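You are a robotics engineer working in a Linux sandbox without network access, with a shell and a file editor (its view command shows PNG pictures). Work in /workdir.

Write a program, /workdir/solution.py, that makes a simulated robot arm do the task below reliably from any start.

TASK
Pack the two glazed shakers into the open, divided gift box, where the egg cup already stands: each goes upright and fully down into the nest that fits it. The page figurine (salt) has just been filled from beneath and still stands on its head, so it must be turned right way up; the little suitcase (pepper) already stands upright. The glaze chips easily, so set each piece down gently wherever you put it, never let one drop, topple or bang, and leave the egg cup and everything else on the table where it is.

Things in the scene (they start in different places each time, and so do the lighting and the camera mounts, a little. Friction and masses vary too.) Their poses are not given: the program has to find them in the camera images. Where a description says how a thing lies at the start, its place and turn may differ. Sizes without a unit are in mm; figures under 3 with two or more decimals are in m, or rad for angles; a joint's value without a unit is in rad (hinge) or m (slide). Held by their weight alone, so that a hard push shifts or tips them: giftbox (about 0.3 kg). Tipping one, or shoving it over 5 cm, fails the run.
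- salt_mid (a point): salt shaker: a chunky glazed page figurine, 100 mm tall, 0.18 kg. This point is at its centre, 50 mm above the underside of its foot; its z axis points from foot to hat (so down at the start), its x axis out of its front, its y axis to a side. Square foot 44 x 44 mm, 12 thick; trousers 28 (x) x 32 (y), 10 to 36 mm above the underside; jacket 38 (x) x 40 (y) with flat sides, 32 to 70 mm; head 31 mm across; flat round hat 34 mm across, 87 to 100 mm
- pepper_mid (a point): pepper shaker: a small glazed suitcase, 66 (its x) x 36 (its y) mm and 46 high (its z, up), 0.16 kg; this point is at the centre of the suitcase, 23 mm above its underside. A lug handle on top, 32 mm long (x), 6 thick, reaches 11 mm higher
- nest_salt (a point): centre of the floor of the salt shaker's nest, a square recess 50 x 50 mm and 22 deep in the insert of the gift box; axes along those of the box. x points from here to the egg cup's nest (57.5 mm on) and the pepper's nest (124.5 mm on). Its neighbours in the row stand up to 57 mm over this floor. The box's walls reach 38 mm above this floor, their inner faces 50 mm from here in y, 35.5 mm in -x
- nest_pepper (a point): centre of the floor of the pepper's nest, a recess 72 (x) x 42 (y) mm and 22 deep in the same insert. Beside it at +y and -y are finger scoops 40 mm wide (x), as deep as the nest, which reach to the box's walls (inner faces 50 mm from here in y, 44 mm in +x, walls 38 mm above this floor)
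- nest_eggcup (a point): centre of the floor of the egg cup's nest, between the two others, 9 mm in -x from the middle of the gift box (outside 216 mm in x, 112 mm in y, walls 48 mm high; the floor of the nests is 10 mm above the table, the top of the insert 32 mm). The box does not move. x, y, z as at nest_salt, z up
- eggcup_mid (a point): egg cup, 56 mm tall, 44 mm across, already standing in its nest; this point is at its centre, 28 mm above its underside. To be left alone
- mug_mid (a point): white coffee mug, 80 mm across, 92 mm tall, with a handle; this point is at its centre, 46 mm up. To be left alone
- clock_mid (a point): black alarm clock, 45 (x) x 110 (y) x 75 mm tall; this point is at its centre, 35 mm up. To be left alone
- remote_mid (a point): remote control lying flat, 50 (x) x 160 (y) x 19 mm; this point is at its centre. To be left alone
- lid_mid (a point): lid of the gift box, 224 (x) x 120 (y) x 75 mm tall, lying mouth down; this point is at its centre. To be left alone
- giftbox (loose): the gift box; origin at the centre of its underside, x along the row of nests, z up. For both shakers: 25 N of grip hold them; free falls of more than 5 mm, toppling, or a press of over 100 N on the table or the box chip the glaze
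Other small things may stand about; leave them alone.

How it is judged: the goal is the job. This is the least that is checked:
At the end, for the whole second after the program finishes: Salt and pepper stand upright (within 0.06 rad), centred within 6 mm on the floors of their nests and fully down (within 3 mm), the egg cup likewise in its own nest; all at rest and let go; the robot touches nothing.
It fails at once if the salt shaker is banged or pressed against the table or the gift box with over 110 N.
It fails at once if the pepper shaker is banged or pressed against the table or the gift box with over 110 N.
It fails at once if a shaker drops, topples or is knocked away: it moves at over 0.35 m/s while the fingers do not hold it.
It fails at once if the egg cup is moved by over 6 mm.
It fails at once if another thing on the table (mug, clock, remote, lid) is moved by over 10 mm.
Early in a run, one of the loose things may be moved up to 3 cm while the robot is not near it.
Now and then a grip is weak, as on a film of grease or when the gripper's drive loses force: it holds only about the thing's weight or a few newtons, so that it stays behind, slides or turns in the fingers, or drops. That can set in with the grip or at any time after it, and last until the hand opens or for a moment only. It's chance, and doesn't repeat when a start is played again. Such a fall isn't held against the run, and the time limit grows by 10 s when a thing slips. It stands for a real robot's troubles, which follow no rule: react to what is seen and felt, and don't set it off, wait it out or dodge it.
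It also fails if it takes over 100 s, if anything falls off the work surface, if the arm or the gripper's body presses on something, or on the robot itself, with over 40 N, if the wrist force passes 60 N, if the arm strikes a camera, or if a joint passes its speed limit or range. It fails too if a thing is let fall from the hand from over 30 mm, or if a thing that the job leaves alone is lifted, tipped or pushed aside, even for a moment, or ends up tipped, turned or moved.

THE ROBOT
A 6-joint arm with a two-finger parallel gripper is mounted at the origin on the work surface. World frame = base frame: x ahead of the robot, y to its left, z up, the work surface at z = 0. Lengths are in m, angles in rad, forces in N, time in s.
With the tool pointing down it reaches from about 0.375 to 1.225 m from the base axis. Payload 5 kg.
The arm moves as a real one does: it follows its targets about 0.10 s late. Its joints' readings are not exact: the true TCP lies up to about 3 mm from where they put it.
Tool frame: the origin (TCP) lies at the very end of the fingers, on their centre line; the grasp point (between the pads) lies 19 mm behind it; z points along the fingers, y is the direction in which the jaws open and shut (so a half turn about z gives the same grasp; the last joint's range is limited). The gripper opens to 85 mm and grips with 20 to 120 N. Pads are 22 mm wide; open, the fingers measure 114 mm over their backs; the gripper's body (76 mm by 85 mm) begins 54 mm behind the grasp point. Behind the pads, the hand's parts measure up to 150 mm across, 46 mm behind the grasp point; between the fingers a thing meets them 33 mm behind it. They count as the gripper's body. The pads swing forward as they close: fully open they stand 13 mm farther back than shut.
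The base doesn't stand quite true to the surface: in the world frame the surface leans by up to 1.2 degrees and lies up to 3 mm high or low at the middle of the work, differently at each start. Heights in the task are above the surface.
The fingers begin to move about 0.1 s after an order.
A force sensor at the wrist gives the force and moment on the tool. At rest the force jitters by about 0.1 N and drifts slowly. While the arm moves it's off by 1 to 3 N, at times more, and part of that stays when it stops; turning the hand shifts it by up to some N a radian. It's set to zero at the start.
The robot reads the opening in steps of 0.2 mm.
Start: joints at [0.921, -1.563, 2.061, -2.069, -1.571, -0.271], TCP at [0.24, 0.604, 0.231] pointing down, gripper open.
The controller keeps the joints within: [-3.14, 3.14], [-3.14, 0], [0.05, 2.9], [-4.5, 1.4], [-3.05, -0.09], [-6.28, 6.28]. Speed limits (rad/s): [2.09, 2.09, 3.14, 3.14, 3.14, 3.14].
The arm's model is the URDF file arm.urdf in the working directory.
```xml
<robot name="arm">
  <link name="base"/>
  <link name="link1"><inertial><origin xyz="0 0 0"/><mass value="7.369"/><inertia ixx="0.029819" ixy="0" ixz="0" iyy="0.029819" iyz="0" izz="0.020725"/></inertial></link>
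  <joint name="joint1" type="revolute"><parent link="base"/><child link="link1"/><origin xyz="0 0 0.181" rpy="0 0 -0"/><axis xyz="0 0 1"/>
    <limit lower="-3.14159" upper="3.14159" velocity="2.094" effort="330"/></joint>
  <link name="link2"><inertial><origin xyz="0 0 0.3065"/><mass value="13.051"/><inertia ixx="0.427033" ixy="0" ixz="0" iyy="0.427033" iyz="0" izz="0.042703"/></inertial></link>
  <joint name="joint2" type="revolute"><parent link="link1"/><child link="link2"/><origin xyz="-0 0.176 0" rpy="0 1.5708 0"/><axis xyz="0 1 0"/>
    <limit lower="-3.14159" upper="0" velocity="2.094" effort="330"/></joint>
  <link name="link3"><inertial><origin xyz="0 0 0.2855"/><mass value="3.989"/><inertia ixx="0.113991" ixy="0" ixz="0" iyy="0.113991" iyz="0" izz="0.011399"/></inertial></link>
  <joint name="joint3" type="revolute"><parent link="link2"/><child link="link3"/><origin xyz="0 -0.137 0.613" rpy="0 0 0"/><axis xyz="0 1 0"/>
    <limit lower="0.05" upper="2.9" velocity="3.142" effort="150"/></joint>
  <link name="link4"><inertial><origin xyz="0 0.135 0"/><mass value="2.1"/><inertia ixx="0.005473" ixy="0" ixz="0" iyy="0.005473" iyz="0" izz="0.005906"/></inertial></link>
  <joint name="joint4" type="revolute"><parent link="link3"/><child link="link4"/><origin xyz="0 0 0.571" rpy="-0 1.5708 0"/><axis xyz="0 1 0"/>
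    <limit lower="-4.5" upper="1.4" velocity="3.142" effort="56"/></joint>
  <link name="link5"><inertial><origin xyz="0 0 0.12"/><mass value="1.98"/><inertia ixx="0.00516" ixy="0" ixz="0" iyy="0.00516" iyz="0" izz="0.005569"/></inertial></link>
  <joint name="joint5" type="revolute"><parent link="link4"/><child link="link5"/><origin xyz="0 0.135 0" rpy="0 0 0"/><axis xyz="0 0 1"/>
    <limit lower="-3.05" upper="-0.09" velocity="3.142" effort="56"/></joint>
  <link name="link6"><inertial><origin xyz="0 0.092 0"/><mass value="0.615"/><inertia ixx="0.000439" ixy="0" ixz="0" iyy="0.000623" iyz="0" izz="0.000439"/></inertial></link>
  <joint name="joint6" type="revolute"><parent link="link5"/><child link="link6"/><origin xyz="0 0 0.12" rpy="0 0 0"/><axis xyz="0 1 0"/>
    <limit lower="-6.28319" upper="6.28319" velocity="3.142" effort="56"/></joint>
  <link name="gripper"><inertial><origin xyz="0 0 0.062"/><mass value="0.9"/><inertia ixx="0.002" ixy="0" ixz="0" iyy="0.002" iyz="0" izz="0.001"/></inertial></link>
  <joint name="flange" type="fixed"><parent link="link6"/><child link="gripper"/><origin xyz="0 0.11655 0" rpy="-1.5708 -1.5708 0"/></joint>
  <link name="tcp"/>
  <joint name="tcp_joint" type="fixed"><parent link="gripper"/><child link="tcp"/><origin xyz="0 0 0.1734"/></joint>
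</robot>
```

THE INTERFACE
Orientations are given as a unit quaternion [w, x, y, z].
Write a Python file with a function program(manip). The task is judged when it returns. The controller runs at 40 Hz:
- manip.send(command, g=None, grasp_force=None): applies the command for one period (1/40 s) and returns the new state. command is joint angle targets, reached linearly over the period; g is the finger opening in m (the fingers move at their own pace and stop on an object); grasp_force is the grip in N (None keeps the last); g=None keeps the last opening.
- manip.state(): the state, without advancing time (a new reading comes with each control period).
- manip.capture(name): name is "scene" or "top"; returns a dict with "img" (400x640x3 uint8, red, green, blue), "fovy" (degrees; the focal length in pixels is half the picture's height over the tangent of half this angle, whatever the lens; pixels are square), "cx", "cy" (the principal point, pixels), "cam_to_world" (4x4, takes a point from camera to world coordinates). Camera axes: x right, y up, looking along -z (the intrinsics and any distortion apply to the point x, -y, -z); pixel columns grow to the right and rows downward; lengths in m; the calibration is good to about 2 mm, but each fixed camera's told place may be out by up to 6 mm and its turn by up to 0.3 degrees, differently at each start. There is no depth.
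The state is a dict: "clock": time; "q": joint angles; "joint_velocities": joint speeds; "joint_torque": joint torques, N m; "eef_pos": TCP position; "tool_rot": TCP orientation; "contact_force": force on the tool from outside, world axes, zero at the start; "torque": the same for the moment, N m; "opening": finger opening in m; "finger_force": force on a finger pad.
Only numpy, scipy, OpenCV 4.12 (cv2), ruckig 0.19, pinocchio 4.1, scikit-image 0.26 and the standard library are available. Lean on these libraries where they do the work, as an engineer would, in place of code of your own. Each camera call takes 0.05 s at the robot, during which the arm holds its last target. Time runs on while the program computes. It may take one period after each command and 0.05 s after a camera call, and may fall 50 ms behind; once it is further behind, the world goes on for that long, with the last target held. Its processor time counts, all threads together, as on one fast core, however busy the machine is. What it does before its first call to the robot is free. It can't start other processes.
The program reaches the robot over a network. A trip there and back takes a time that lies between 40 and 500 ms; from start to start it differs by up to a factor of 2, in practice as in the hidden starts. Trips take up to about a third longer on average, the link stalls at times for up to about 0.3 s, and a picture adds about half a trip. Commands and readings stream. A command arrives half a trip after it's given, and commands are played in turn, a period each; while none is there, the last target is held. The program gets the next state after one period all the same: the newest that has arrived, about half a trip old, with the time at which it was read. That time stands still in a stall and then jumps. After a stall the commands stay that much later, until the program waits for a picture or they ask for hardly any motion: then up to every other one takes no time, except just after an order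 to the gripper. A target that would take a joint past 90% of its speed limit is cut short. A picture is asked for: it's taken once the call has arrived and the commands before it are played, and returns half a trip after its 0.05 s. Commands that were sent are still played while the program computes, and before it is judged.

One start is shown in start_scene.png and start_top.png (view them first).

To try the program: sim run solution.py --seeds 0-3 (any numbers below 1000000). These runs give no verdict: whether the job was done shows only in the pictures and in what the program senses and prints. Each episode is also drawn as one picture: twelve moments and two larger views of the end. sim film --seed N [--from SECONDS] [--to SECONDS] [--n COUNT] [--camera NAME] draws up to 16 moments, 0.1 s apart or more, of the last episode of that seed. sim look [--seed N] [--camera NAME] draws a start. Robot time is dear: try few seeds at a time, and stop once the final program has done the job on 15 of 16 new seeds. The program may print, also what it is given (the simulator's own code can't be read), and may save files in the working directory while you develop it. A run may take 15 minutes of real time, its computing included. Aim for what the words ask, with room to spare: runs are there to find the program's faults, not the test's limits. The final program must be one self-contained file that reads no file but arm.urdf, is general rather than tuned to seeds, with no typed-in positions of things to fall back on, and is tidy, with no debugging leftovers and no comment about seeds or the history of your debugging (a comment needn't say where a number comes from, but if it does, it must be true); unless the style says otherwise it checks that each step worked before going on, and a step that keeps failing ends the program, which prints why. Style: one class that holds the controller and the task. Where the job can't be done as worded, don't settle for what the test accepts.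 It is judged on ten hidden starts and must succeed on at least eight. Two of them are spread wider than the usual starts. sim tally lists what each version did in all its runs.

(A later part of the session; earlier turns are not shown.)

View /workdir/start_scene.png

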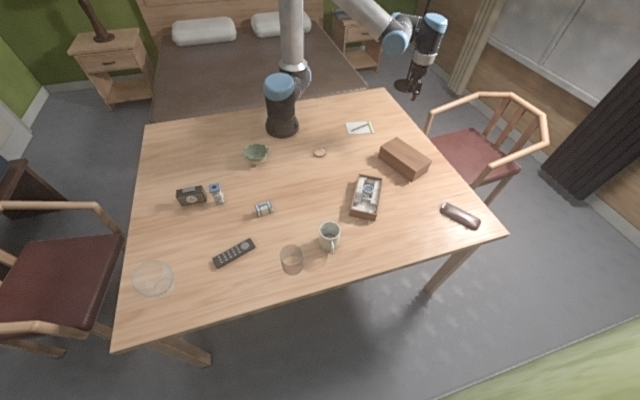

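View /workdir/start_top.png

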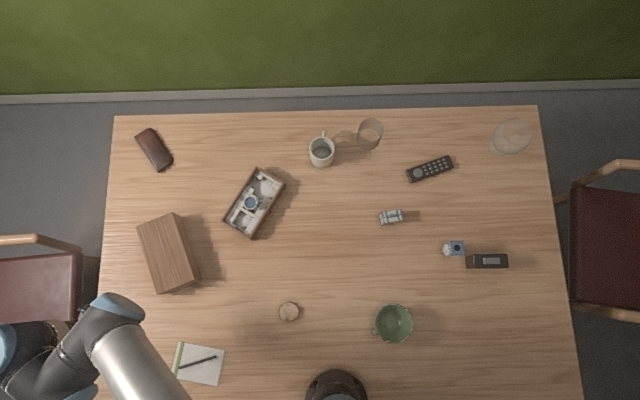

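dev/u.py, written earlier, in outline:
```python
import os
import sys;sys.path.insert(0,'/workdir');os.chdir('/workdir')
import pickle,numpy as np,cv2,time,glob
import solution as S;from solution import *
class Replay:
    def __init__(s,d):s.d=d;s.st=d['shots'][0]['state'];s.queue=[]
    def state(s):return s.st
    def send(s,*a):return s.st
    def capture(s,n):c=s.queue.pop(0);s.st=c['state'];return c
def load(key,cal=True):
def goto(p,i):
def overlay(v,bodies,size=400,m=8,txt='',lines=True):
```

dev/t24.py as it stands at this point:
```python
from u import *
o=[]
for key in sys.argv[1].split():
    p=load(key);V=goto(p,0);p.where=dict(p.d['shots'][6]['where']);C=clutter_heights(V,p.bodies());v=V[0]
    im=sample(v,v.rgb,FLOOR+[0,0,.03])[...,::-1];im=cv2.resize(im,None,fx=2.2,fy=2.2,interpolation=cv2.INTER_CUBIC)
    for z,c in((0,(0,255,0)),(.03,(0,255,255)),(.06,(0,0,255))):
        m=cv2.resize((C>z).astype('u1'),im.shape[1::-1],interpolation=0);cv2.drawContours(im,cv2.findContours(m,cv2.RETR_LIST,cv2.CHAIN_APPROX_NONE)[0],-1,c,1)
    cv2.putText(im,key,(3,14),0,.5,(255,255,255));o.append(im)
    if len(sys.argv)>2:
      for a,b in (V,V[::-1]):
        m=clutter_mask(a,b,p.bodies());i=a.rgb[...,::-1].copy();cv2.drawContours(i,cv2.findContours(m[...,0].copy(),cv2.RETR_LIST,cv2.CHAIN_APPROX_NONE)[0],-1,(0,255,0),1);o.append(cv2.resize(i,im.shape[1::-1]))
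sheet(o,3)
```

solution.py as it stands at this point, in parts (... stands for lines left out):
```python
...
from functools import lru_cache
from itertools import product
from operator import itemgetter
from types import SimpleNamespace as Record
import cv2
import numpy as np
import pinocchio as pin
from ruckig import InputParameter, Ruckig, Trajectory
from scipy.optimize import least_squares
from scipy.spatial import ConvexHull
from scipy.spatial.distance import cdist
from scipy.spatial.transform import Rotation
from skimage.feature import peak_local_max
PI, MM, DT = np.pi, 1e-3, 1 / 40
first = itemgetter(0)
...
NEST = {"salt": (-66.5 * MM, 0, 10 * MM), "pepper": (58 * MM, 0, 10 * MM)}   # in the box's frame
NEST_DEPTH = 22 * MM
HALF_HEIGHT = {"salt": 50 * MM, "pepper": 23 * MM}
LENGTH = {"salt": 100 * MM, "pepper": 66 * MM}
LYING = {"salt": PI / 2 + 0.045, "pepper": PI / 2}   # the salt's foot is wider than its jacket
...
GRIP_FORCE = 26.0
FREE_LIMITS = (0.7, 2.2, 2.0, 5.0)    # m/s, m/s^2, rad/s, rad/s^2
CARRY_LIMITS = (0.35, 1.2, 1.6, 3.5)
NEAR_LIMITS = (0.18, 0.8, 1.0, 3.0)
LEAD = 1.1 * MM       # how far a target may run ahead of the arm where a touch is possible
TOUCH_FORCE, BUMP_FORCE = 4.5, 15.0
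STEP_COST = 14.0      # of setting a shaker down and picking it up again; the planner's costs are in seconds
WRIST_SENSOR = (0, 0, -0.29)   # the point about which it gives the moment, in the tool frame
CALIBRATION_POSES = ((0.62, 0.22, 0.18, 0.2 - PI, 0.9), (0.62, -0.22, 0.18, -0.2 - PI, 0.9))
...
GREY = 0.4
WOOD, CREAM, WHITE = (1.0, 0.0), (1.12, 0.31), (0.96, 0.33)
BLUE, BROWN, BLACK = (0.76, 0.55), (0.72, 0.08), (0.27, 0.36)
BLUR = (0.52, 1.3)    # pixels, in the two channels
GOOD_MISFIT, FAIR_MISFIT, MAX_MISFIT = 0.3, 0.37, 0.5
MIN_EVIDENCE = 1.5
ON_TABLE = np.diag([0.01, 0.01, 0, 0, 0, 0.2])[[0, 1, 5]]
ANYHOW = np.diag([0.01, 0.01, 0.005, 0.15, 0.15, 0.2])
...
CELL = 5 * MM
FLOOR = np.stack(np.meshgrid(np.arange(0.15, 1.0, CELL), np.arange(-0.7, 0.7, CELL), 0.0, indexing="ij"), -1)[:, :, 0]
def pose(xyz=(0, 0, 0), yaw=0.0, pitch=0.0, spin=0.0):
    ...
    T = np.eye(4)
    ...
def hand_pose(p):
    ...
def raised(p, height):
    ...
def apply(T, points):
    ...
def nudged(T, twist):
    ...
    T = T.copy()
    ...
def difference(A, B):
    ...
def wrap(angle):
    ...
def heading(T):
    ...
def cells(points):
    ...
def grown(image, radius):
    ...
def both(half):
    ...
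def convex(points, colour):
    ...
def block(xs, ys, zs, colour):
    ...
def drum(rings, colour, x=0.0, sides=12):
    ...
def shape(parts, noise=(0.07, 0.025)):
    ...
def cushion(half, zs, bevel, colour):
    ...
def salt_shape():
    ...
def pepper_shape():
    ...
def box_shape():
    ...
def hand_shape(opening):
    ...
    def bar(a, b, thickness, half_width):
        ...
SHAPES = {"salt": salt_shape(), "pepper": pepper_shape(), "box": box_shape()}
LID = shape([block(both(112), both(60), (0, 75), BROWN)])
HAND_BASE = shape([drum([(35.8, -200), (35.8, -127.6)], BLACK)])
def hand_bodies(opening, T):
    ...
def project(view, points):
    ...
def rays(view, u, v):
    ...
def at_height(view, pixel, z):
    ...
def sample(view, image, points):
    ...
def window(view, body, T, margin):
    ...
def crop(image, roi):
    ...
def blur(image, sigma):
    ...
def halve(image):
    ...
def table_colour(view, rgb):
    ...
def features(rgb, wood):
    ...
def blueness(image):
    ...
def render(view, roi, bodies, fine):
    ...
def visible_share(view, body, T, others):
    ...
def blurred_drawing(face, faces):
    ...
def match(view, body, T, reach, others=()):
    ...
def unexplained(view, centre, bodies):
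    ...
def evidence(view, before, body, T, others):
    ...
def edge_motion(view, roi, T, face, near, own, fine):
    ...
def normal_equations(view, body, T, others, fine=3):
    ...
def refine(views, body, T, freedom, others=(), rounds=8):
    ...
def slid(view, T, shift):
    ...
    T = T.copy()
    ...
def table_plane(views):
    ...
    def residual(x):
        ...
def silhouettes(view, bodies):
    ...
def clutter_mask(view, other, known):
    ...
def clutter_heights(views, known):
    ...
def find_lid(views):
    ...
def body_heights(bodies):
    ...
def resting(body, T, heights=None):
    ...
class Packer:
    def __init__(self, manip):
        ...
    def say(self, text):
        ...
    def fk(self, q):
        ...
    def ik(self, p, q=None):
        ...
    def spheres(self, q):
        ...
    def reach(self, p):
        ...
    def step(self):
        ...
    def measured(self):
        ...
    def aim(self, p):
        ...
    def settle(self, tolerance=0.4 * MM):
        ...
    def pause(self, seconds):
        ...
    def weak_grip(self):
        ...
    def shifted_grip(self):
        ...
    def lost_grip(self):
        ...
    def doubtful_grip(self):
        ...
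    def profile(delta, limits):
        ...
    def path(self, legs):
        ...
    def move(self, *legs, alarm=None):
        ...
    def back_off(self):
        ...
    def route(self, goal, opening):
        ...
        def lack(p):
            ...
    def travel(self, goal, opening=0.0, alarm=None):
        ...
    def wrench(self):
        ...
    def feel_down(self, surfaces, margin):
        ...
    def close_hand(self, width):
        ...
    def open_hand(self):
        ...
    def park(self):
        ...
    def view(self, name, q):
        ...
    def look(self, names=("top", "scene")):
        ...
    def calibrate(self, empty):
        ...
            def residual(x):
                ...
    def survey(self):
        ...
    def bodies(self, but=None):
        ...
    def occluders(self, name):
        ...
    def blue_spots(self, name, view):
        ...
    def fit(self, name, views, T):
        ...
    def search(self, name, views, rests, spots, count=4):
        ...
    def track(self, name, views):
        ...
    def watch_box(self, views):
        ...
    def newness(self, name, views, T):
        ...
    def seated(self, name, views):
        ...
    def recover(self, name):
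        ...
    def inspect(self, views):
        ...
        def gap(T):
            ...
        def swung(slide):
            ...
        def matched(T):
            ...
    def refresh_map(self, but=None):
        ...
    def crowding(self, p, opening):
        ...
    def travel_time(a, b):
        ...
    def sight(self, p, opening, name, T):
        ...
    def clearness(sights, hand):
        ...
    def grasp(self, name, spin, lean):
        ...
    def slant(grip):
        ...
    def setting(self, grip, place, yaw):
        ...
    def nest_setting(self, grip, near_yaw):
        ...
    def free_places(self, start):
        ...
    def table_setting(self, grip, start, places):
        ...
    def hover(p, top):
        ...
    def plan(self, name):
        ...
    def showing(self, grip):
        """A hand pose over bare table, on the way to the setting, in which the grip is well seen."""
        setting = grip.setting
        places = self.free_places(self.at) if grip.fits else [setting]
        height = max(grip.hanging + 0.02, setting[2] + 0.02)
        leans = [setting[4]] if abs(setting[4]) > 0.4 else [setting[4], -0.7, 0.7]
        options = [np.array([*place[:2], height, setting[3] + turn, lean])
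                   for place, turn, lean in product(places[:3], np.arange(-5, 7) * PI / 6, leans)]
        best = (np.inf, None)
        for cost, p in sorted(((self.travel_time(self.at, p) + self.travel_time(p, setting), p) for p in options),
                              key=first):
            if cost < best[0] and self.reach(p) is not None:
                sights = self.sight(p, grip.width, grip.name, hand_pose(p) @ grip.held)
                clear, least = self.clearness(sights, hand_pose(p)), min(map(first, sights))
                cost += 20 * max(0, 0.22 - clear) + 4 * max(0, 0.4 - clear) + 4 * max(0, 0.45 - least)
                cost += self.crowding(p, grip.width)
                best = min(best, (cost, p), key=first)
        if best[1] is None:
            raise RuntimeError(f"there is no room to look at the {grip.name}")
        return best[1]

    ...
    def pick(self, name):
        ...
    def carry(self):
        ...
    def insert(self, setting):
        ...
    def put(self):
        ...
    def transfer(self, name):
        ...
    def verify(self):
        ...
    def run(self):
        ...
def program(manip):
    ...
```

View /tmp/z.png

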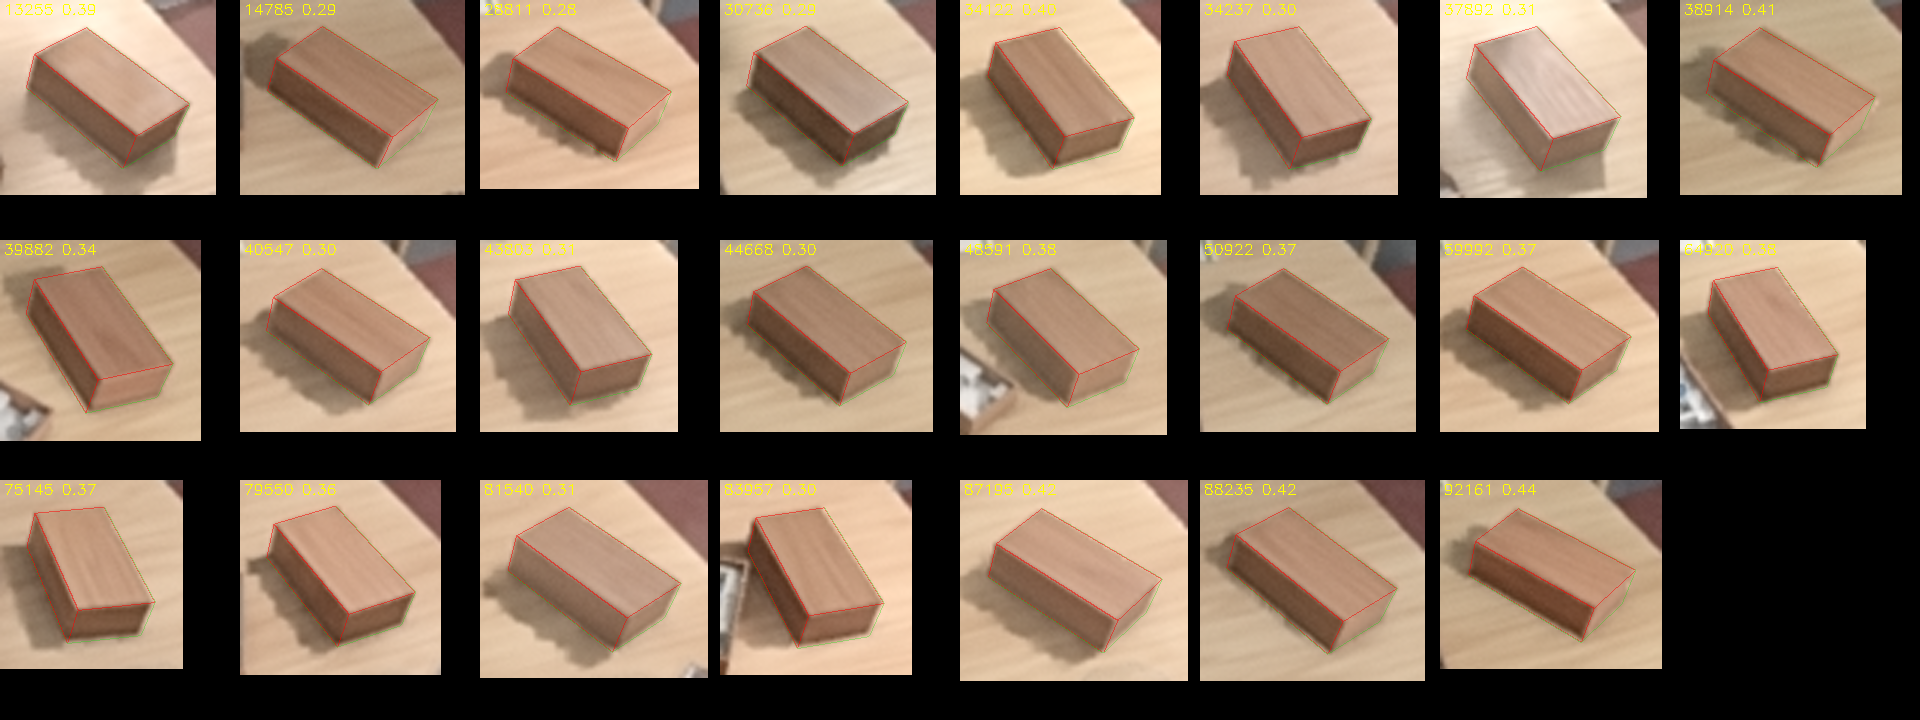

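```bash
cd /workdir/dev && sed -i 's/C=clutter_heights(V,p.bodies());/C=np.maximum(clutter_heights(V,p.bodies()),body_heights([(LID,find_lid(V))]));/' t24.py && python t24.py "44668 48591 88235 92161 30736 38914 34237 39882 59992 34122 40547 50922"
```

View /tmp/z.png

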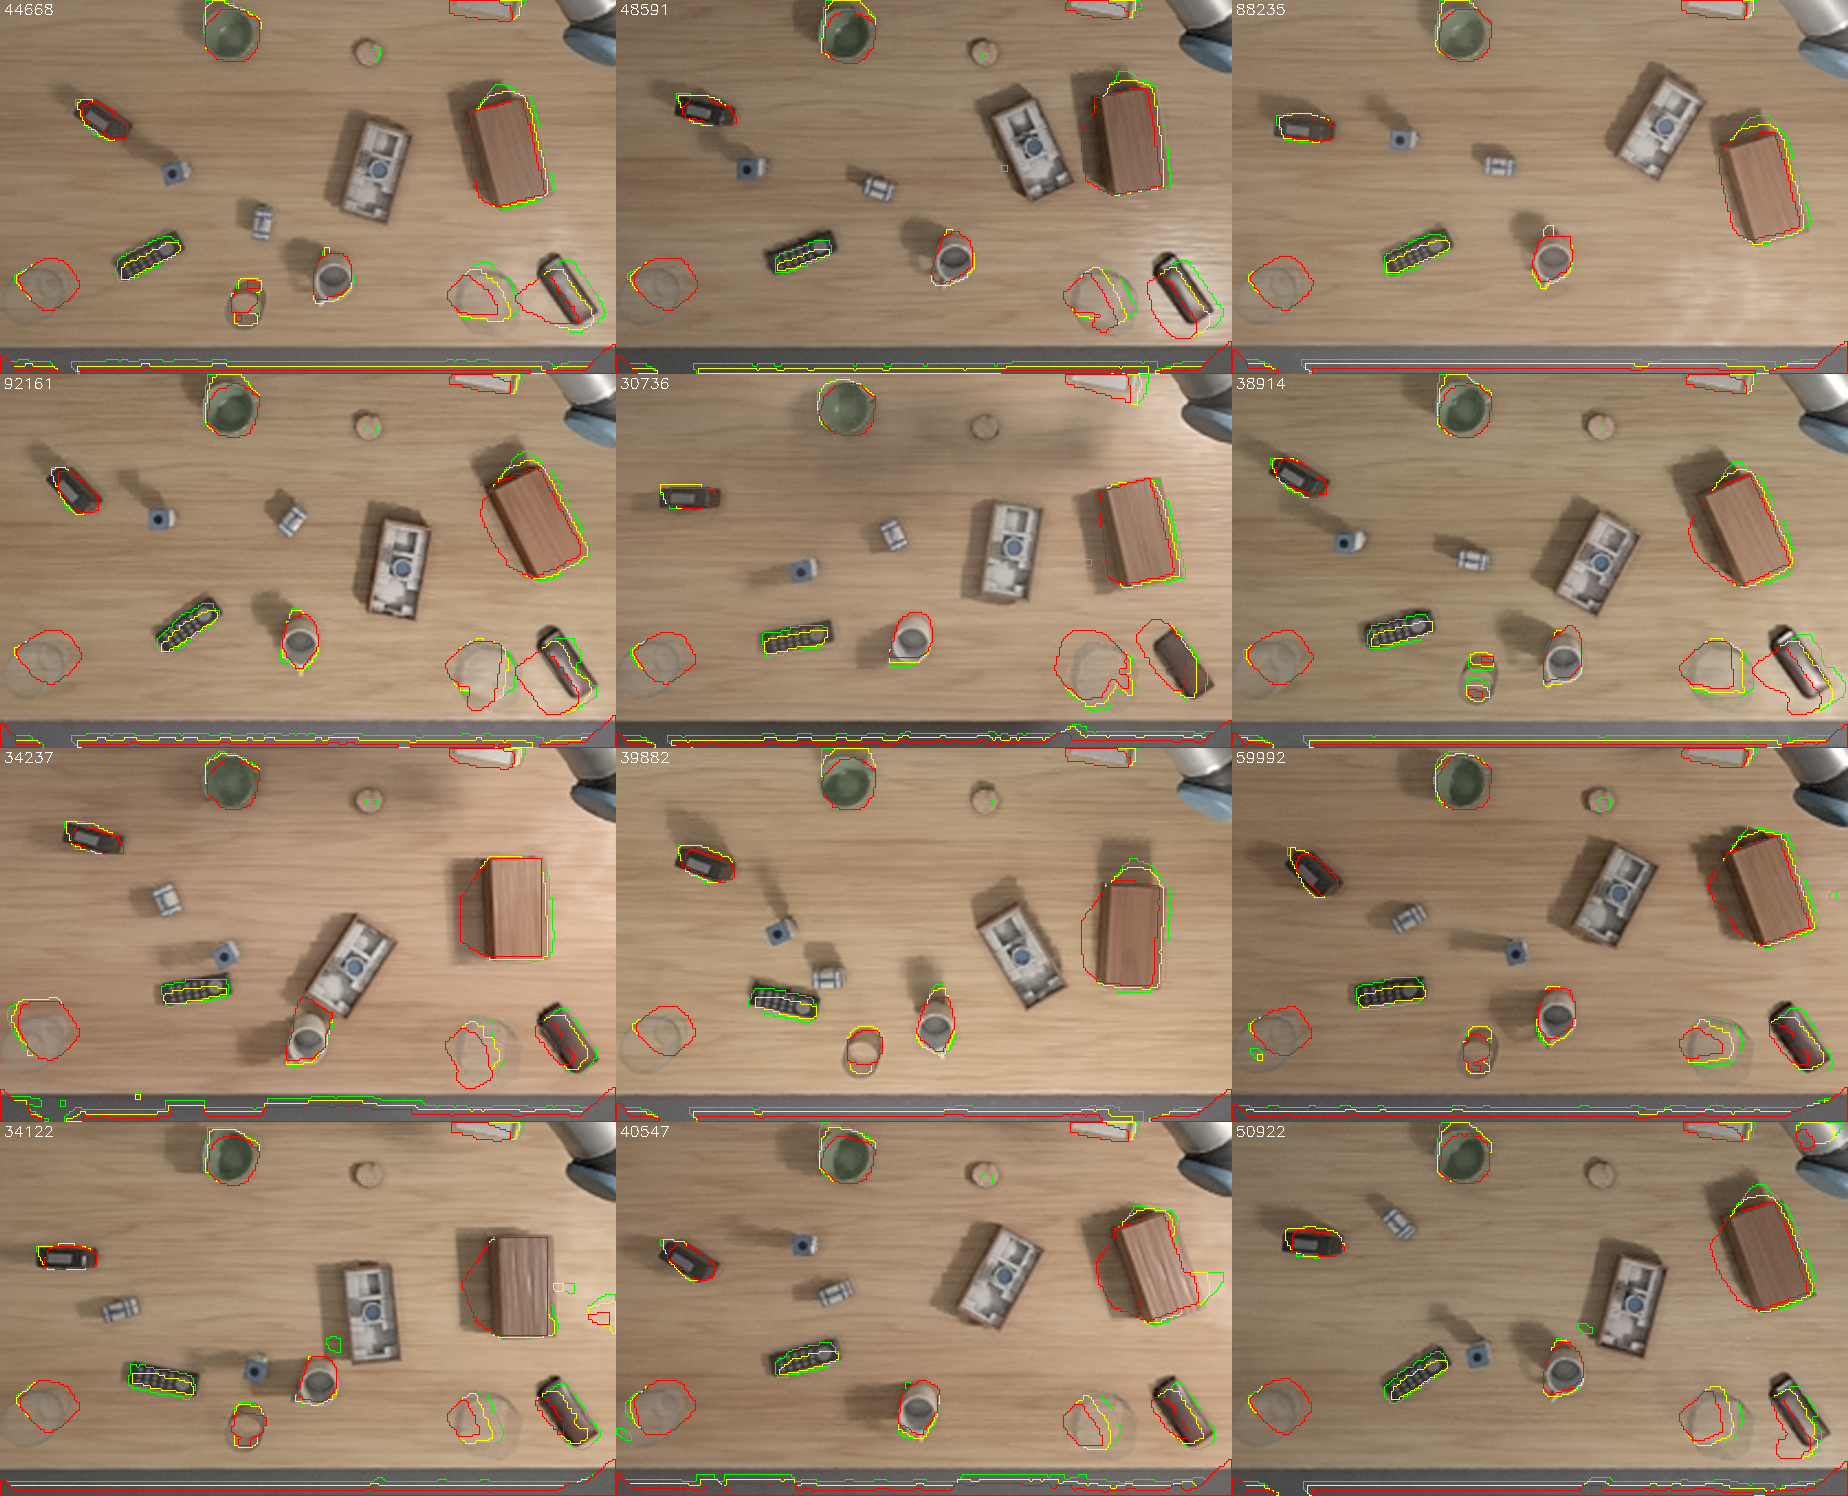

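```bash
cd /workdir && cat > /tmp/ed.py <<'E'
s=open('solution.py').read()
def rep(a,b,n=1):
    global s
    assert s.count(a)==n,(s.count(a),a)
    s=s.replace(a,b)
rep('''        leans = [setting[4]] if abs(setting[4]) > 0.4 else [setting[4], -0.7, 0.7]
        options = [np.array([*place[:2], height, setting[3] + turn, lean])
                   for place, turn, lean in product(places[:3], np.arange(-5, 7) * PI / 6, leans)]
''','''        options = [np.array([*place[:2], height, setting[3] + turn, setting[4]])
                   for place, turn in product(places[:3], np.arange(-5, 7) * PI / 6)]
''')
rep("over bare table, on the way to the setting, in which","over bare table, leaning as for the setting, in which")
open('solution.py','w').write(s)
E
python /tmp/ed.py; awk 'length>120{print FILENAME": "FNR": "length}' solution.py; python -m pyflakes solution.py 2>&1 | head; python - <<'E'
import ast,re
s=open('/workdir/solution.py').read();t=ast.parse(s)
names=[n.name for n in ast.walk(t) if isinstance(n,ast.FunctionDef)]+re.findall(r'\b[A-Z][A-Z_]{2,}\b',s)+[a.asname or a.name for n in ast.walk(t) if isinstance(n,(ast.Import,ast.ImportFrom)) for a in n.names]
print([n for n in set(names) if len(re.findall(r'\b'+n+r'\b',s))<2])
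E
sed -n '/^class Packer/,$p' solution.py | sed -n '1,40p;400,900p'
```

```text
solution.py: 1153: 121
solution.py: 1191: 122
['INTER_AREA', 'RETR_LIST', 'MORPH_CLOSE', '__init__', 'MORPH_ELLIPSE', 'CHAIN_APPROX_SIMPLE', 'program', 'TCP', 'BORDER_CONSTANT', 'INTER_LINEAR', 'BORDER_REPLICATE']
class Packer:
    def __init__(self, manip):
        cv2.setNumThreads(1)
        self.manip = manip
        self.model = pin.buildModelFromUrdf("arm.urdf")
        self.data = self.model.createData()
        self.tcp = self.model.getFrameId("tcp")
        for opening in (*range(34, 70), 85):
            hand_shape(opening)

        self.table = np.eye(4)      # the table's frame in the base frame
        self.cameras = {}           # lens, pose and table colour of each camera
        self.where = {}             # last known poses of the box and the shakers
        self.box_clarity = 3.0      # how well the box was seen when its pose was taken
        self.packed = set()
        self.clutter = np.zeros(FLOOR.shape[:2], np.float32)
        self.heights = [self.clutter] * 3
        self.grip = None            # the grip on the shaker in the hand

        self.state = manip.state()
        self.q = np.array(self.state["q"])
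        self.jaws = self.state["opening"]
        start = self.fk(self.q)
        self.at = np.array([*start[:3, 3], np.arctan2(-start[0, 1], start[1, 1]), 0.0])
        self.home = self.at.copy()

    def say(self, text):
        print(f"{self.state['clock']:5.1f} s  {text}")

    # ------------------------------------------------------------ kinematics

    def fk(self, q):
        pin.framesForwardKinematics(self.model, self.data, q)
        return np.linalg.solve(self.table, self.data.oMf[self.tcp].homogeneous)

    def ik(self, p, q=None):
        """Elbow-up joint angles for a hand pose, or None."""
        if q is None:
            turn = np.arctan2(p[1], p[0]) - 0.3
            q = np.array([turn, -1.5, 2.2, -2.27, -PI / 2, turn - p[3] - PI])
        return self.fit(name, views, T)

    def watch_box(self, views):
        """Take a new pose for the box if it has moved, or if it is seen better than before."""
        seen = [visible_share(view, SHAPES["box"], self.where["box"], self.occluders("box")) for view in views]
        if max(seen) < 0.5:
            return
        misfit, T = self.track("box", views)
        if misfit > MAX_MISFIT:
            raise RuntimeError("the box is not where it was")
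        distance, angle = difference(T, self.where["box"])
        clarity = np.dot(seen, (2, 1))   # the top camera shows it best
        if distance + 0.07 * angle > 7 * MM - 1.6 * MM * clarity or clarity > self.box_clarity:
            self.where["box"], self.box_clarity = T, clarity

    def newness(self, name, views, T):
        """The evidence for a shaker at T, against the pictures of the empty box."""
        return sum(evidence(view, before, SHAPES[name], T, self.bodies(name))
                   for view, before in zip(views, self.first_views))

    def seated(self, name, views):
        """A shaker's pose if it is seen upright on its nest's floor, or None."""
        body, others = SHAPES[name], self.occluders(name)
        nominal = self.where["box"] @ pose(np.add(NEST[name], [0, 0, HALF_HEIGHT[name]]))
        T = refine(views, body, nominal, 5 * MM * np.eye(6)[:3], others)
        misfit = np.mean([match(view, body, T, 0, others)[0] for view in views])
        if misfit < GOOD_MISFIT and difference(T, nominal)[0] < 7 * MM and self.newness(name, views, T) > MIN_EVIDENCE:
            return T
        return None

    def recover(self, name):
        """Step back and look for a shaker that may have ended up anywhere, any way up."""
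        self.park()
        self.where.pop(name)
        views = self.look()
        self.watch_box(views)
        rests = [(0, 0), (LYING[name], 0), (PI, 0) if name == "salt" else (PI / 2, PI / 2)]
        misfit, T = self.search(name, views, rests, self.blue_spots(name, views[0]))[0]
        if misfit > 0.6 * GOOD_MISFIT:
            top, box = views[0], [(SHAPES["box"], self.where["box"])]
            change = (top.img - self.first_views[0].img) ** 2 @ [0.2, 1]
            change *= silhouettes(top, box) > silhouettes(top, [(SHAPES[n], self.where[n]) for n in self.packed])
            spots = peak_local_max(blur(np.minimum(change, 0.03), 4), 5, threshold_abs=0.003, num_peaks=2)[:, ::-1]
            nested = self.seated(name, views)
            options = [(1.3 * self.newness(name, views, nested), nested)] if nested is not None else []
            fits = self.search(name, views, rests, spots, 6)
            options += [(self.newness(name, views, U), U) for error, U in fits if error < MAX_MISFIT]
            gain, U = max(options, key=first, default=(0, None))
            if gain > MIN_EVIDENCE:
                misfit, T = 0, U
            if T is nested:
                self.packed.add(name)
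        if misfit > MAX_MISFIT:
            raise RuntimeError(f"the {name} cannot be found")
        self.where[name] = T
        self.say(f"the {name} is in its nest" if name in self.packed else f"the {name} is at {T[:3, 3].round(3)}")

    def inspect(self, views):
        """Measure how the shaker sits in the hand. False if it has slipped."""
        grip, hand = self.grip, self.measured()
        body, others, expected = SHAPES[grip.name], self.occluders(grip.name), hand @ grip.held
        axis, pads = hand[:3, 1], pose(apply(hand, (0, 0, -0.014)))
        plane = hand[:3, [0, 2]].T
        freedom = np.vstack([np.pad(4 * MM * plane, ((0, 0), (0, 3))), [0, 0, 0, *(0.08 * axis)]])
        shares = [visible_share(view, body, expected, others) for view in views]
        best = max(zip(shares, views), key=lambda pair: self.clearness([pair], hand))[1]
        views = [view for view, share in zip(views, shares) if share > 0.3 or view is best]

        def gap(T):
            return sum(unexplained(view, pads[:3, 3], [(body, T), *others]) for view in views)

        def swung(slide):
            T = np.linalg.solve(pads, expected @ pose((0, 0, slide)))
            return [nudged(pads, [0, 0, 0, *(angle * axis)]) @ T for angle in np.arange(-1.6, 1.7, 0.2)]

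        def matched(T):
            pixels = project(best, T[:3, 3] + np.vstack([np.zeros(3), 0.01 * plane]))[0]
            J = (pixels[1:] - pixels[0]).T
            slide = np.linalg.solve(J.T @ J + 0.05 * np.eye(2), J.T @ match(best, body, T, 8, others)[1])
            return nudged(T, [*(0.01 * slide @ plane), 0, 0, 0])

        guesses = list(map(matched, swung(0)))
        if abs(grip.pinch - grip.width) > 3 * MM:   # the pads hold another part of it
            guesses += [T for slide in (-0.04, -0.02, 0.02, 0.04) for T in swung(slide)]
        T = refine(views, body, expected, freedom, others)
        rival = min((refine(views, body, U, freedom, others) for U in sorted(guesses, key=gap)[:2]), key=gap)
        if gap(rival) < gap(T) - 1.2:
            T = rival
        distance, angle = difference(T, expected)
        grip.held, grip.checked = np.linalg.solve(hand, T), True
        return distance < 9 * MM and angle < 0.12 and (grip.slipped or not self.weak_grip())

    # ------------------------------------------------------------ planning

    def refresh_map(self, but=None):
        """Heights of all that is to be kept clear of, grown by 5, 15 and 30 mm."""
        heights = np.maximum(self.clutter, body_heights(self.bodies(but)))
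        self.heights = [grown(heights, radius) for radius in (1, 3, 6)]

    def crowding(self, p, opening):
        """A cost, in seconds, for the hand's nearness to things. Infinite if it would touch one."""
        points = np.vstack([apply(T, body.points) for body, T in hand_bodies(opening, hand_pose(p))])
        index = cells(points)
        depths = [(heights[index] - points[:, 2]).max() for heights in self.heights]
        if points[:, 2].min() < 4 * MM or depths[0] > 0.03:
            return np.inf
        return sum(cost * np.clip(depth / 0.02 + 0.2, 0, 1.5) for cost, depth in zip((20, 3, 0.7), depths))

    @staticmethod
    def travel_time(a, b):
        return max(np.linalg.norm(a[:3] - b[:3]) / 0.4, np.linalg.norm(a[3:] - b[3:]) / 1.6) + 0.02 * (b[3] + PI) ** 2

    def sight(self, p, opening, name, T):
        """For each camera, the share of a shaker that it would see with the hand at p, and its view."""
        others, q = self.bodies(name) + hand_bodies(opening, hand_pose(p)), self.ik(p)
        views = [self.view(camera, q) for camera in self.cameras]
        return [(visible_share(view, SHAPES[name], T, others), view) for view in views]

    @staticmethod
    def clearness(sights, hand):
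        """How well (share, view) pairs show a slide between the pads, in its worst direction."""
        information = np.zeros((2, 2))
        for share, view in sights:
            line = view.T[:3, 3] - hand[:3, 3]
            along = line @ hand[:3, [0, 2]] / np.linalg.norm(line)
            information += share * (np.eye(2) - np.outer(along, along))
        return np.linalg.eigvalsh(information)[0]

    def grasp(self, name, spin, lean):
        """The grip on a shaker with the jaws along its y axis turned by -spin, or None."""
        T = self.where[name]
        frame = T @ pose(spin=-spin)
        if abs(frame[2, 1]) > 0.45:
            return None
        yaw = self.at[3] + wrap(np.arctan2(-frame[0, 1], frame[1, 1]) - self.at[3])
        pitch = np.arctan2(frame[:2, 2] @ [np.cos(yaw), np.sin(yaw)], frame[2, 2])
        across = abs(np.sin(spin)) > 0.5
        width, along, depth = (66 if across else 36, 1, 0) if name == "pepper" else (39, 1, 7)
        if abs(pitch) < PI / 4:
            suits, goal = abs(lean - pitch) < 0.75, 0.0
            along, depth = along + 3, 0
        elif abs(pitch) < 3 * PI / 4 and abs(lean) < 0.4:   # only to lay it where it can be stood up
            suits, goal, depth = True, np.sign(pitch) * LYING[name], 4
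        elif abs(pitch) < 3 * PI / 4:
            suits, goal = lean * np.sign(pitch) > 0.65, 0.0
        else:
            suits, goal = 0.5 < abs(lean) < 0.75, np.sign(lean) * LYING[name]
            width, along, depth = (44, -44, 13) if name == "salt" else (width, 0, 0)
        if not suits:
            return None
        p = np.array([*apply(T, (0, 0, along * MM)), yaw, lean])
        p[:3] = apply(hand_pose(p), (0, 0, depth * MM))
        held = np.linalg.solve(hand_pose(p), pose(T[:3, 3], yaw, pitch, spin))
        held[1, 3] = 0
        hanging = HALF_HEIGHT[name] + (abs(along) - depth) * MM   # below the TCP, should it swing in a weak grip
        return Record(name=name, spin=spin, pick=p, held=held, goal=goal, width=width * MM, hanging=hanging,
                      opening=min(width + 20, 85) * MM, fits=goal == 0 and not (name == "pepper" and across))

    @staticmethod
    def slant(grip):
        """The hand's lean minus the pitch of the shaker in it."""
        return np.arctan2(grip.held[0, 2], -grip.held[2, 2])

    def setting(self, grip, place, yaw):
        """The hand pose that rests the held shaker at its goal pitch on a place."""
        p = np.array([0, 0, 0, yaw, wrap(grip.goal + self.slant(grip))])
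        T = hand_pose(p) @ grip.held
        p[:3] = place - T[:3, 3] + [0, 0, T[2, 3] - apply(T, SHAPES[grip.name].corners)[:, 2].min()]
        return p

    def nest_setting(self, grip, near_yaw):
        box = self.where["box"]
        yaw = heading(box) + PI * np.round((near_yaw - heading(box)) / PI)
        return self.setting(grip, apply(box, NEST[grip.name]), yaw)

    def free_places(self, start):
        """A few roomy places on the table, not far from `start` and the box."""
        room = cv2.distanceTransform((self.heights[0] == 0).astype(np.uint8), cv2.DIST_L2, 5) * CELL
        detour = sum(np.linalg.norm(FLOOR[..., :2] - p[:2], axis=2) for p in (start, self.where["box"][:3, 3]))
        radius = np.linalg.norm(FLOOR, axis=2)
        score = np.where((radius > 0.45) & (radius < 0.8) & (FLOOR[..., 0] > 0.38) & (room > 0.06),
                         1 + np.minimum(room, 0.11) - 0.1 * detour, 0)
        places = []
        while score.max() > 0 and len(places) < 4:
            places.append(FLOOR[np.unravel_index(score.argmax(), score.shape)])
            score[np.linalg.norm(FLOOR - places[-1], axis=2) < 0.06] = 0
        return places

    def table_setting(self, grip, start, places):
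        """The cost and hand pose of the best way to set a shaker on the table."""
        options = []
        for place, turn in product(places, np.arange(-5, 7) * PI / 6):
            p = self.setting(grip, place, start[3] + turn)
            poses = [p] if abs(np.sin(grip.goal)) < 0.5 else [p, np.array([*place[:2], 0.016, p[3], np.sign(grip.goal)])]
            cost = self.travel_time(start, p)
            options.append((cost + sum(self.crowding(u, grip.opening) for u in poses), poses))
        for cost, poses in sorted(options, key=first):
            if np.isfinite(cost) and all(self.reach(raised(u, z)) is not None for u in poses for z in (0, 0.08)):
                grip.place = (hand_pose(poses[0]) @ grip.held)[:3, 3] * [1, 1, 0]
                return cost, poses[0]
        return np.inf, None

    @staticmethod
    def hover(p, top):
        """The hand pose over p from which a thing as high as `top` is looked at."""
        return raised(p, top + 0.03 - p[2])

    def plan(self, name):
        """The best grip on a shaker; its `setting` is the hand pose at which to set it down."""
        self.refresh_map(but=name)
        T, picks = self.where[name], []
        top = apply(T, SHAPES[name].corners)[:, 2].max()
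        for spin, lean in product(np.arange(4) * PI / 2, (0, 0.3, -0.3, 0.55, -0.55, 0.7, -0.7, 0.85, -0.85, 1, -1)):
            grip = self.grasp(name, spin, lean)
            if grip:
                steepest = max(abs(lean), abs(wrap(grip.goal + self.slant(grip))))
                cost = self.travel_time(self.at, grip.pick) + self.crowding(grip.pick, grip.opening) + 4 * steepest
                steps = 0 if grip.fits else 1 + (name == "pepper" and grip.goal != 0)
                picks.append((cost + STEP_COST * steps, grip))
        best, places = (np.inf, None, None), None
        for cost, grip in sorted(picks, key=first):
            if cost + 1 >= best[0]:
                break
            grip.hover = self.hover(grip.pick, top)
            if self.reach(grip.hover) is None or self.reach(grip.pick) is None:
                continue
            cost += 8 * max(0, 0.6 - max(share for share, _ in self.sight(grip.hover, grip.opening, name, T)))
            options = []
            if grip.fits:
                for p in (self.nest_setting(grip, grip.pick[3] + turn) for turn in (-PI / 2, PI / 2)):
                    if self.reach(p) is not None and self.reach(raised(p, 0.08)) is not None:
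                        # Where it is low the hand stays within the box's outline, so things beside the box cannot bar it.
                        extra = self.travel_time(grip.pick, p) + min(self.crowding(p, grip.width + 14 * MM), 6)
                        options.append((cost + extra, grip, p))
            if not options:
                places, grip.fits, cost = places or self.free_places(T[:3, 3]), False, cost + STEP_COST * grip.fits
                extra, p = self.table_setting(grip, grip.pick, places)
                options.append((cost + extra, grip, p))
            best = min(best, *options, key=first)
        _, grip, setting = best
        if grip is None:
            raise RuntimeError(f"there is no clear way to move the {name}")
        grip.setting = setting
        return grip

    def showing(self, grip):
        """A hand pose over bare table, leaning as for the setting, in which the grip is well seen."""
        setting = grip.setting
        places = self.free_places(self.at) if grip.fits else [setting]
        height = max(grip.hanging + 0.02, setting[2] + 0.02)
        options = [np.array([*place[:2], height, setting[3] + turn, setting[4]])
                   for place, turn in product(places[:3], np.arange(-5, 7) * PI / 6)]
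        best = (np.inf, None)
        for cost, p in sorted(((self.travel_time(self.at, p) + self.travel_time(p, setting), p) for p in options),
                              key=first):
            if cost < best[0] and self.reach(p) is not None:
                sights = self.sight(p, grip.width, grip.name, hand_pose(p) @ grip.held)
                clear, least = self.clearness(sights, hand_pose(p)), min(map(first, sights))
                cost += 20 * max(0, 0.22 - clear) + 4 * max(0, 0.4 - clear) + 4 * max(0, 0.45 - least)
                cost += self.crowding(p, grip.width)
                best = min(best, (cost, p), key=first)
        if best[1] is None:
            raise RuntimeError(f"there is no room to look at the {grip.name}")
        return best[1]

    # ------------------------------------------------------------ the steps of the task

    def pick(self, name):
        """Take hold of a shaker. False if it is not held."""
        searched = False
        for _ in range(4):
            grip = self.plan(name)
            self.travel(grip.hover, grip.opening)
            misfit, T = self.track(name, self.look())
            if misfit > FAIR_MISFIT and searched:   # it lies in the hand's shade, but has just been seen from afar
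                T = self.where[name]
            elif misfit > FAIR_MISFIT:
                self.say(f"the {name} is not seen clearly where it was")
                self.recover(name)
                if name in self.packed:
                    return False
                searched = True
                continue
            (distance, angle), self.where[name] = difference(T, self.where[name]), T
            update = self.grasp(name, grip.spin, grip.pick[4])
            if update and distance < 8 * MM and angle < 0.2:
                break
            self.say(f"the {name} has moved by {distance / MM:.0f} mm")
        else:
            raise RuntimeError(f"the {name} is never seen in the same place twice")
        grip.pick, grip.held = update.pick, update.held
        if not self.move((raised(grip.pick, grip.hover[2] - grip.pick[2]), NEAR_LIMITS), (grip.pick, NEAR_LIMITS)):
            return False
        self.settle(2 * MM)
        if not self.close_hand(grip.width):
            self.say(f"the grip on the {name} is poor")
            self.open_hand()
            return False
        self.grip, grip.pinch, grip.slipped, grip.checked = grip, self.state["opening"], False, False
        return True

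    def carry(self):
        """Bring the shaker near its setting and check the grip. If it has slipped, it goes to the
        table instead, on the face that is nearest down. True once it is ready to be lowered."""
        grip = self.grip
        self.refresh_map()
        for _ in range(5):
            if self.shifted_grip():
                self.pause(0.4)
                grip.pinch, grip.hanging = self.state["opening"], LENGTH[grip.name]
            if self.lost_grip():
                return False
            views = self.travel(self.showing(grip)) and self.look()
            if not views or self.shifted_grip():
                continue
            if self.inspect(views):
                if grip.fits:
                    self.watch_box(views)
                yaw = grip.setting[3]
                grip.setting = self.nest_setting(grip, yaw) if grip.fits else self.setting(grip, grip.place, yaw)
                return True
            self.say(f"the {grip.name} has slipped in the fingers")
            grip.slipped, grip.fits = True, False
            pitch = self.at[4] - self.slant(grip)
            rests = [0, LYING[grip.name], -LYING[grip.name]] + [PI] * (grip.name == "salt")
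            places = self.free_places(self.at)
            for grip.goal in sorted(rests, key=lambda rest: abs(wrap(rest - pitch))):
                grip.setting = self.table_setting(grip, self.at, places)[1]
                if grip.setting is not None:
                    break
            else:
                raise RuntimeError(f"there is no place to set the {grip.name} down")
        return False

    def insert(self, setting):
        """Lower the shaker to its nest's floor, stepping aside whenever it meets the rim."""
        for tries_left in (2, 1, 0):
            touch = self.feel_down([setting[2] + NEST_DEPTH, setting[2]], 4 * MM)
            if touch is None or abs(touch.z - setting[2] - NEST_DEPTH) > 6 * MM:
                return touch
            if not tries_left or self.doubtful_grip():
                return None
            # The rim pushes up on the side towards which the shaker is off.
            T = self.measured()
            base = apply(T @ self.grip.held, (0, 0, -HALF_HEIGHT[self.grip.name]))
            force = touch.wrench[:3]
            moment = touch.wrench[3:] + np.cross(apply(T, WRIST_SENSOR) - base, force)
            side = np.array([-moment[1], moment[0], 0]) / max(force[2], 1) @ self.where["box"][:3, :3]
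            self.say(f"the {self.grip.name} has met the rim of its nest")
            above = raised(self.at, 3 * MM)
            aside = above - [*(self.where["box"][:3, :3] @ np.clip(side / 8, -2.2 * MM, 2.2 * MM)), 0, 0]
            self.move((above, NEAR_LIMITS))
            self.move((aside, NEAR_LIMITS))

    def put(self):
        """Lower the shaker and let go. False, without letting go, unless it lands where it should."""
        grip, setting = self.grip, self.grip.setting
        margin = 10 * MM if grip.slipped else 4 * MM
        if grip.fits:
            touch = self.travel(raised(setting, NEST_DEPTH + 0.025), alarm=self.doubtful_grip) and self.insert(setting)
        else:
            above = raised(setting, 0.035)
            touch = self.travel(above, alarm=self.doubtful_grip) and self.feel_down([setting[2]], margin)
        if not touch or touch.z > setting[2] + margin + 2 * MM:
            self.say(f"the {grip.name} does not land where it should")
            return False
        self.settle()
        self.where[grip.name] = nudged(self.measured() @ grip.held, [0, 0, setting[2] - touch.z, 0, 0, 0])
        self.open_hand()
        if grip.fits:
            self.packed.add(grip.name)
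        self.say(f"the {grip.name} is {'in its nest' if grip.fits else 'set down on the table'}")
        return True

    def transfer(self, name):
        """Move a shaker one step nearer to its nest."""
        if not self.pick(name):
            return
        for _ in range(3):
            if self.carry() and self.put():
                return
            if self.lost_grip():
                self.say(f"the {name} has slipped out of the hand")
                self.grip = None
                self.move((raised(self.at, 0.06), NEAR_LIMITS))
                return self.recover(name)
        raise RuntimeError(f"the {name} cannot be set down")

    def verify(self):
        """Step back, and keep as packed only what is seen to sit in its nest."""
        self.park()
        views = self.look()
        self.watch_box(views)
        for name in NEST:
            if self.seated(name, views) is None:
                self.say(f"the {name} does not sit in its nest")
                self.packed.discard(name)
                self.recover(name)

    def run(self):
        self.survey()
        for _ in range(10):
            self.transfer(next(name for name in NEST if name not in self.packed))
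            if len(self.packed) == len(NEST):
                self.verify()
            if len(self.packed) == len(NEST):
                return self.say("both shakers are packed")
        raise RuntimeError("too many attempts have failed")


def program(manip):
    packer = Packer(manip)
    try:
        packer.run()
    except RuntimeError as reason:
        packer.say(f"stopped: {reason}")
```

```bash
cd /workdir && cat > /tmp/ed.py <<'E'
s=open('solution.py').read()
def rep(a,b,n=1):
    global s
    assert s.count(a)==n,(s.count(a),a)
    s=s.replace(a,b)
rep('''            poses = [p] if abs(np.sin(grip.goal)) < 0.5 else [p, np.array([*place[:2], 0.016, p[3], np.sign(grip.goal)])]
''','''            next_pick = np.array([*place[:2], 0.016, p[3], np.sign(grip.goal)])
            poses = [p] if abs(np.sin(grip.goal)) < 0.5 else [p, next_pick]
''')
rep('''                        # Where it is low the hand stays within the box's outline, so things beside the box cannot bar it.
''','''                        # The low part of the hand stays over the box, so things beside the box cannot bar it.
''')
rep('''        """The grip on a shaker with the jaws along its y axis turned by -spin, or None."""
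''','''        """The grip on a shaker with the jaws along its y axis turned by -spin, or None.

        `pick` is the hand pose that takes it, `held` its pose in the hand, `goal` the pitch at which
        it is to be set down, and `fits` whether it can then go into its nest."""
''')
rep('''    @staticmethod
    def hover(p, top):
        """The hand pose over p from which a thing as high as `top` is looked at."""
        return raised(p, top + 0.03 - p[2])

''','')
rep("grip.hover = self.hover(grip.pick, top)","grip.hover = raised(grip.pick, top + 0.03 - grip.pick[2])")
rep('''                if grip.fits:
                    self.watch_box(views)
                yaw''','''                self.watch_box(views)
                yaw''')
rep('''        self.grip, grip.pinch, grip.slipped, grip.checked = grip, self.state["opening"], False, False
''','''        grip.pinch = self.state["opening"]
        grip.checked = False   # seen in the hand, and not felt to weaken since
        grip.slipped = False   # known to be unsound
        self.grip = grip
''')
rep('''        for opening in (*range(34, 70), 85):
''','''        for opening in (*range(30, 70), 85):   # fill the cache before the clock starts
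''')
open('solution.py','w').write(s)
E
python /tmp/ed.py; awk 'length>120' solution.py; cd dev; cat > t27.py <<'E'
from u import *
from multiprocessing import Pool
def one(key):
    p=load(key);o=[]
    for i in range(3,len(p.d['shots'])//2):
        if not p.d['shots'][2*i]['grip']:continue
        V=goto(p,i);B=p.where['box'];seen=[visible_share(v,SHAPES['box'],B,p.occluders('box')) for v in V]
        if max(seen)<.5:o.append('hid');continue
        m,T=p.track('box',V);d,a=difference(T,B);p.box_clarity=3;p.watch_box(V);o.append(f"{m:.2f}/{d*1000:.1f}/{np.dot(seen,(2,1)):.1f}{'*' if p.where['box'] is not B else ''}")
    return key+' '+' '.join(o)
with Pool(4) as P:print('\n'.join(P.map(one,"48591 44668 88235 34237 39882 59992 34122 92161 30736 38914 79550 75145 64920 37892".split())))
E
python t27.py; python kin.py "range(40)" | awk '{print $3,$5,$6,$8,$9}' | paste -sd'|'
```

```text
48591 0.18/0.2/3.0 0.19/1.5/1.0 0.17/1.6/1.2 0.18/1.7/1.5 0.18/1.5/1.4
44668 0.20/0.6/2.4 0.21/1.0/1.0 0.19/0.3/3.0 0.18/0.3/3.0 0.18/0.4/3.0 0.18/0.4/3.0 0.18/0.4/3.0 0.18/0.4/3.0 0.24/0.6/2.7
88235 0.17/0.2/3.0 0.18/0.1/3.0 0.17/0.1/3.0 0.17/0.2/3.0 0.20/0.6/1.7
34237 0.33/0.7/1.1 0.26/0.1/2.2 0.28/0.1/2.7
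39882 0.18/0.2/2.5 0.16/1.0/1.0 0.17/0.6/2.7
59992 0.22/0.1/3.0 0.23/0.0/3.0 0.26/0.3/2.7
34122 0.17/0.1/3.0 0.16/0.0/3.0 0.18/0.1/2.7
92161 0.22/0.1/3.0 0.22/0.1/3.0 0.18/0.0/2.8 0.24/0.1/2.7
30736 0.23/0.6/2.9 0.25/0.3/2.7 0.26/1.9/2.7
38914 0.22/0.1/3.0 0.22/0.1/3.0 0.29/4.5/1.1 0.26/0.4/2.7
79550 0.18/0.0/3.0 0.17/0.0/3.0 0.24/1.6/1.9 0.22/1.3/1.9
75145 0.19/0.2/3.0 0.18/0.1/3.0 0.22/1.5/2.1 0.22/1.4/2.1 0.18/0.5/3.0 0.21/1.0/2.3
64920 0.27/0.2/2.3 0.24/0.2/2.7 0.24/0.2/2.7
37892 0.18/0.4/3.0 0.18/0.5/3.0 0.21/0.6/2.7
t=46 puts=1 pen=-28  |t=46 puts=1 pen=-32  |t=48 puts=1 pen=-28  |t=47 puts=1 pen=-26  |t=46 puts=1 pen=-27  |t=46 puts=1 pen=-1000  |t=48 puts=1 pen=-29  |t=45 puts=1 pen=-87  |t=48 puts=1 pen=-55  |t=47 puts=1 pen=-34  |t=45 puts=1 pen=-85  |t=46 puts=1 pen=-24  |t=45 puts=1 pen=-99  |t=49 puts=1 pen=-20  |t=47 puts=1 pen=-31  |t=48 puts=1 pen=-20  |t=46 puts=1 pen=-43  |t=48 puts=1 pen=-40  |t=48 puts=1 pen=-19  |t=45 puts=1 pen=-75  |t=46 puts=1 pen=-174  |t=47 puts=1 pen=-23  |t=47 puts=1 pen=-1000  |t=48 puts=1 pen=-45  |t=47 puts=1 pen=-126  |t=47 puts=1 pen=-202  |t=47 puts=1 pen=-14  |t=48 puts=1 pen=-26  |t=50 puts=1 pen=-25  |t=47 puts=1 pen=-89  |t=46 puts=1 pen=-108  |t=47 puts=1 pen=-35  |t=46 puts=1 pen=-52  |t=47 puts=1 pen=-19  |t=47 puts=1 pen=-84  |t=48 puts=1 pen=-70  |t=45 puts=1 pen=-147  |t=50 puts=1 pen=-33  |t=46 puts=1 pen=-119  |t=47 puts=1 pen=-51
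```

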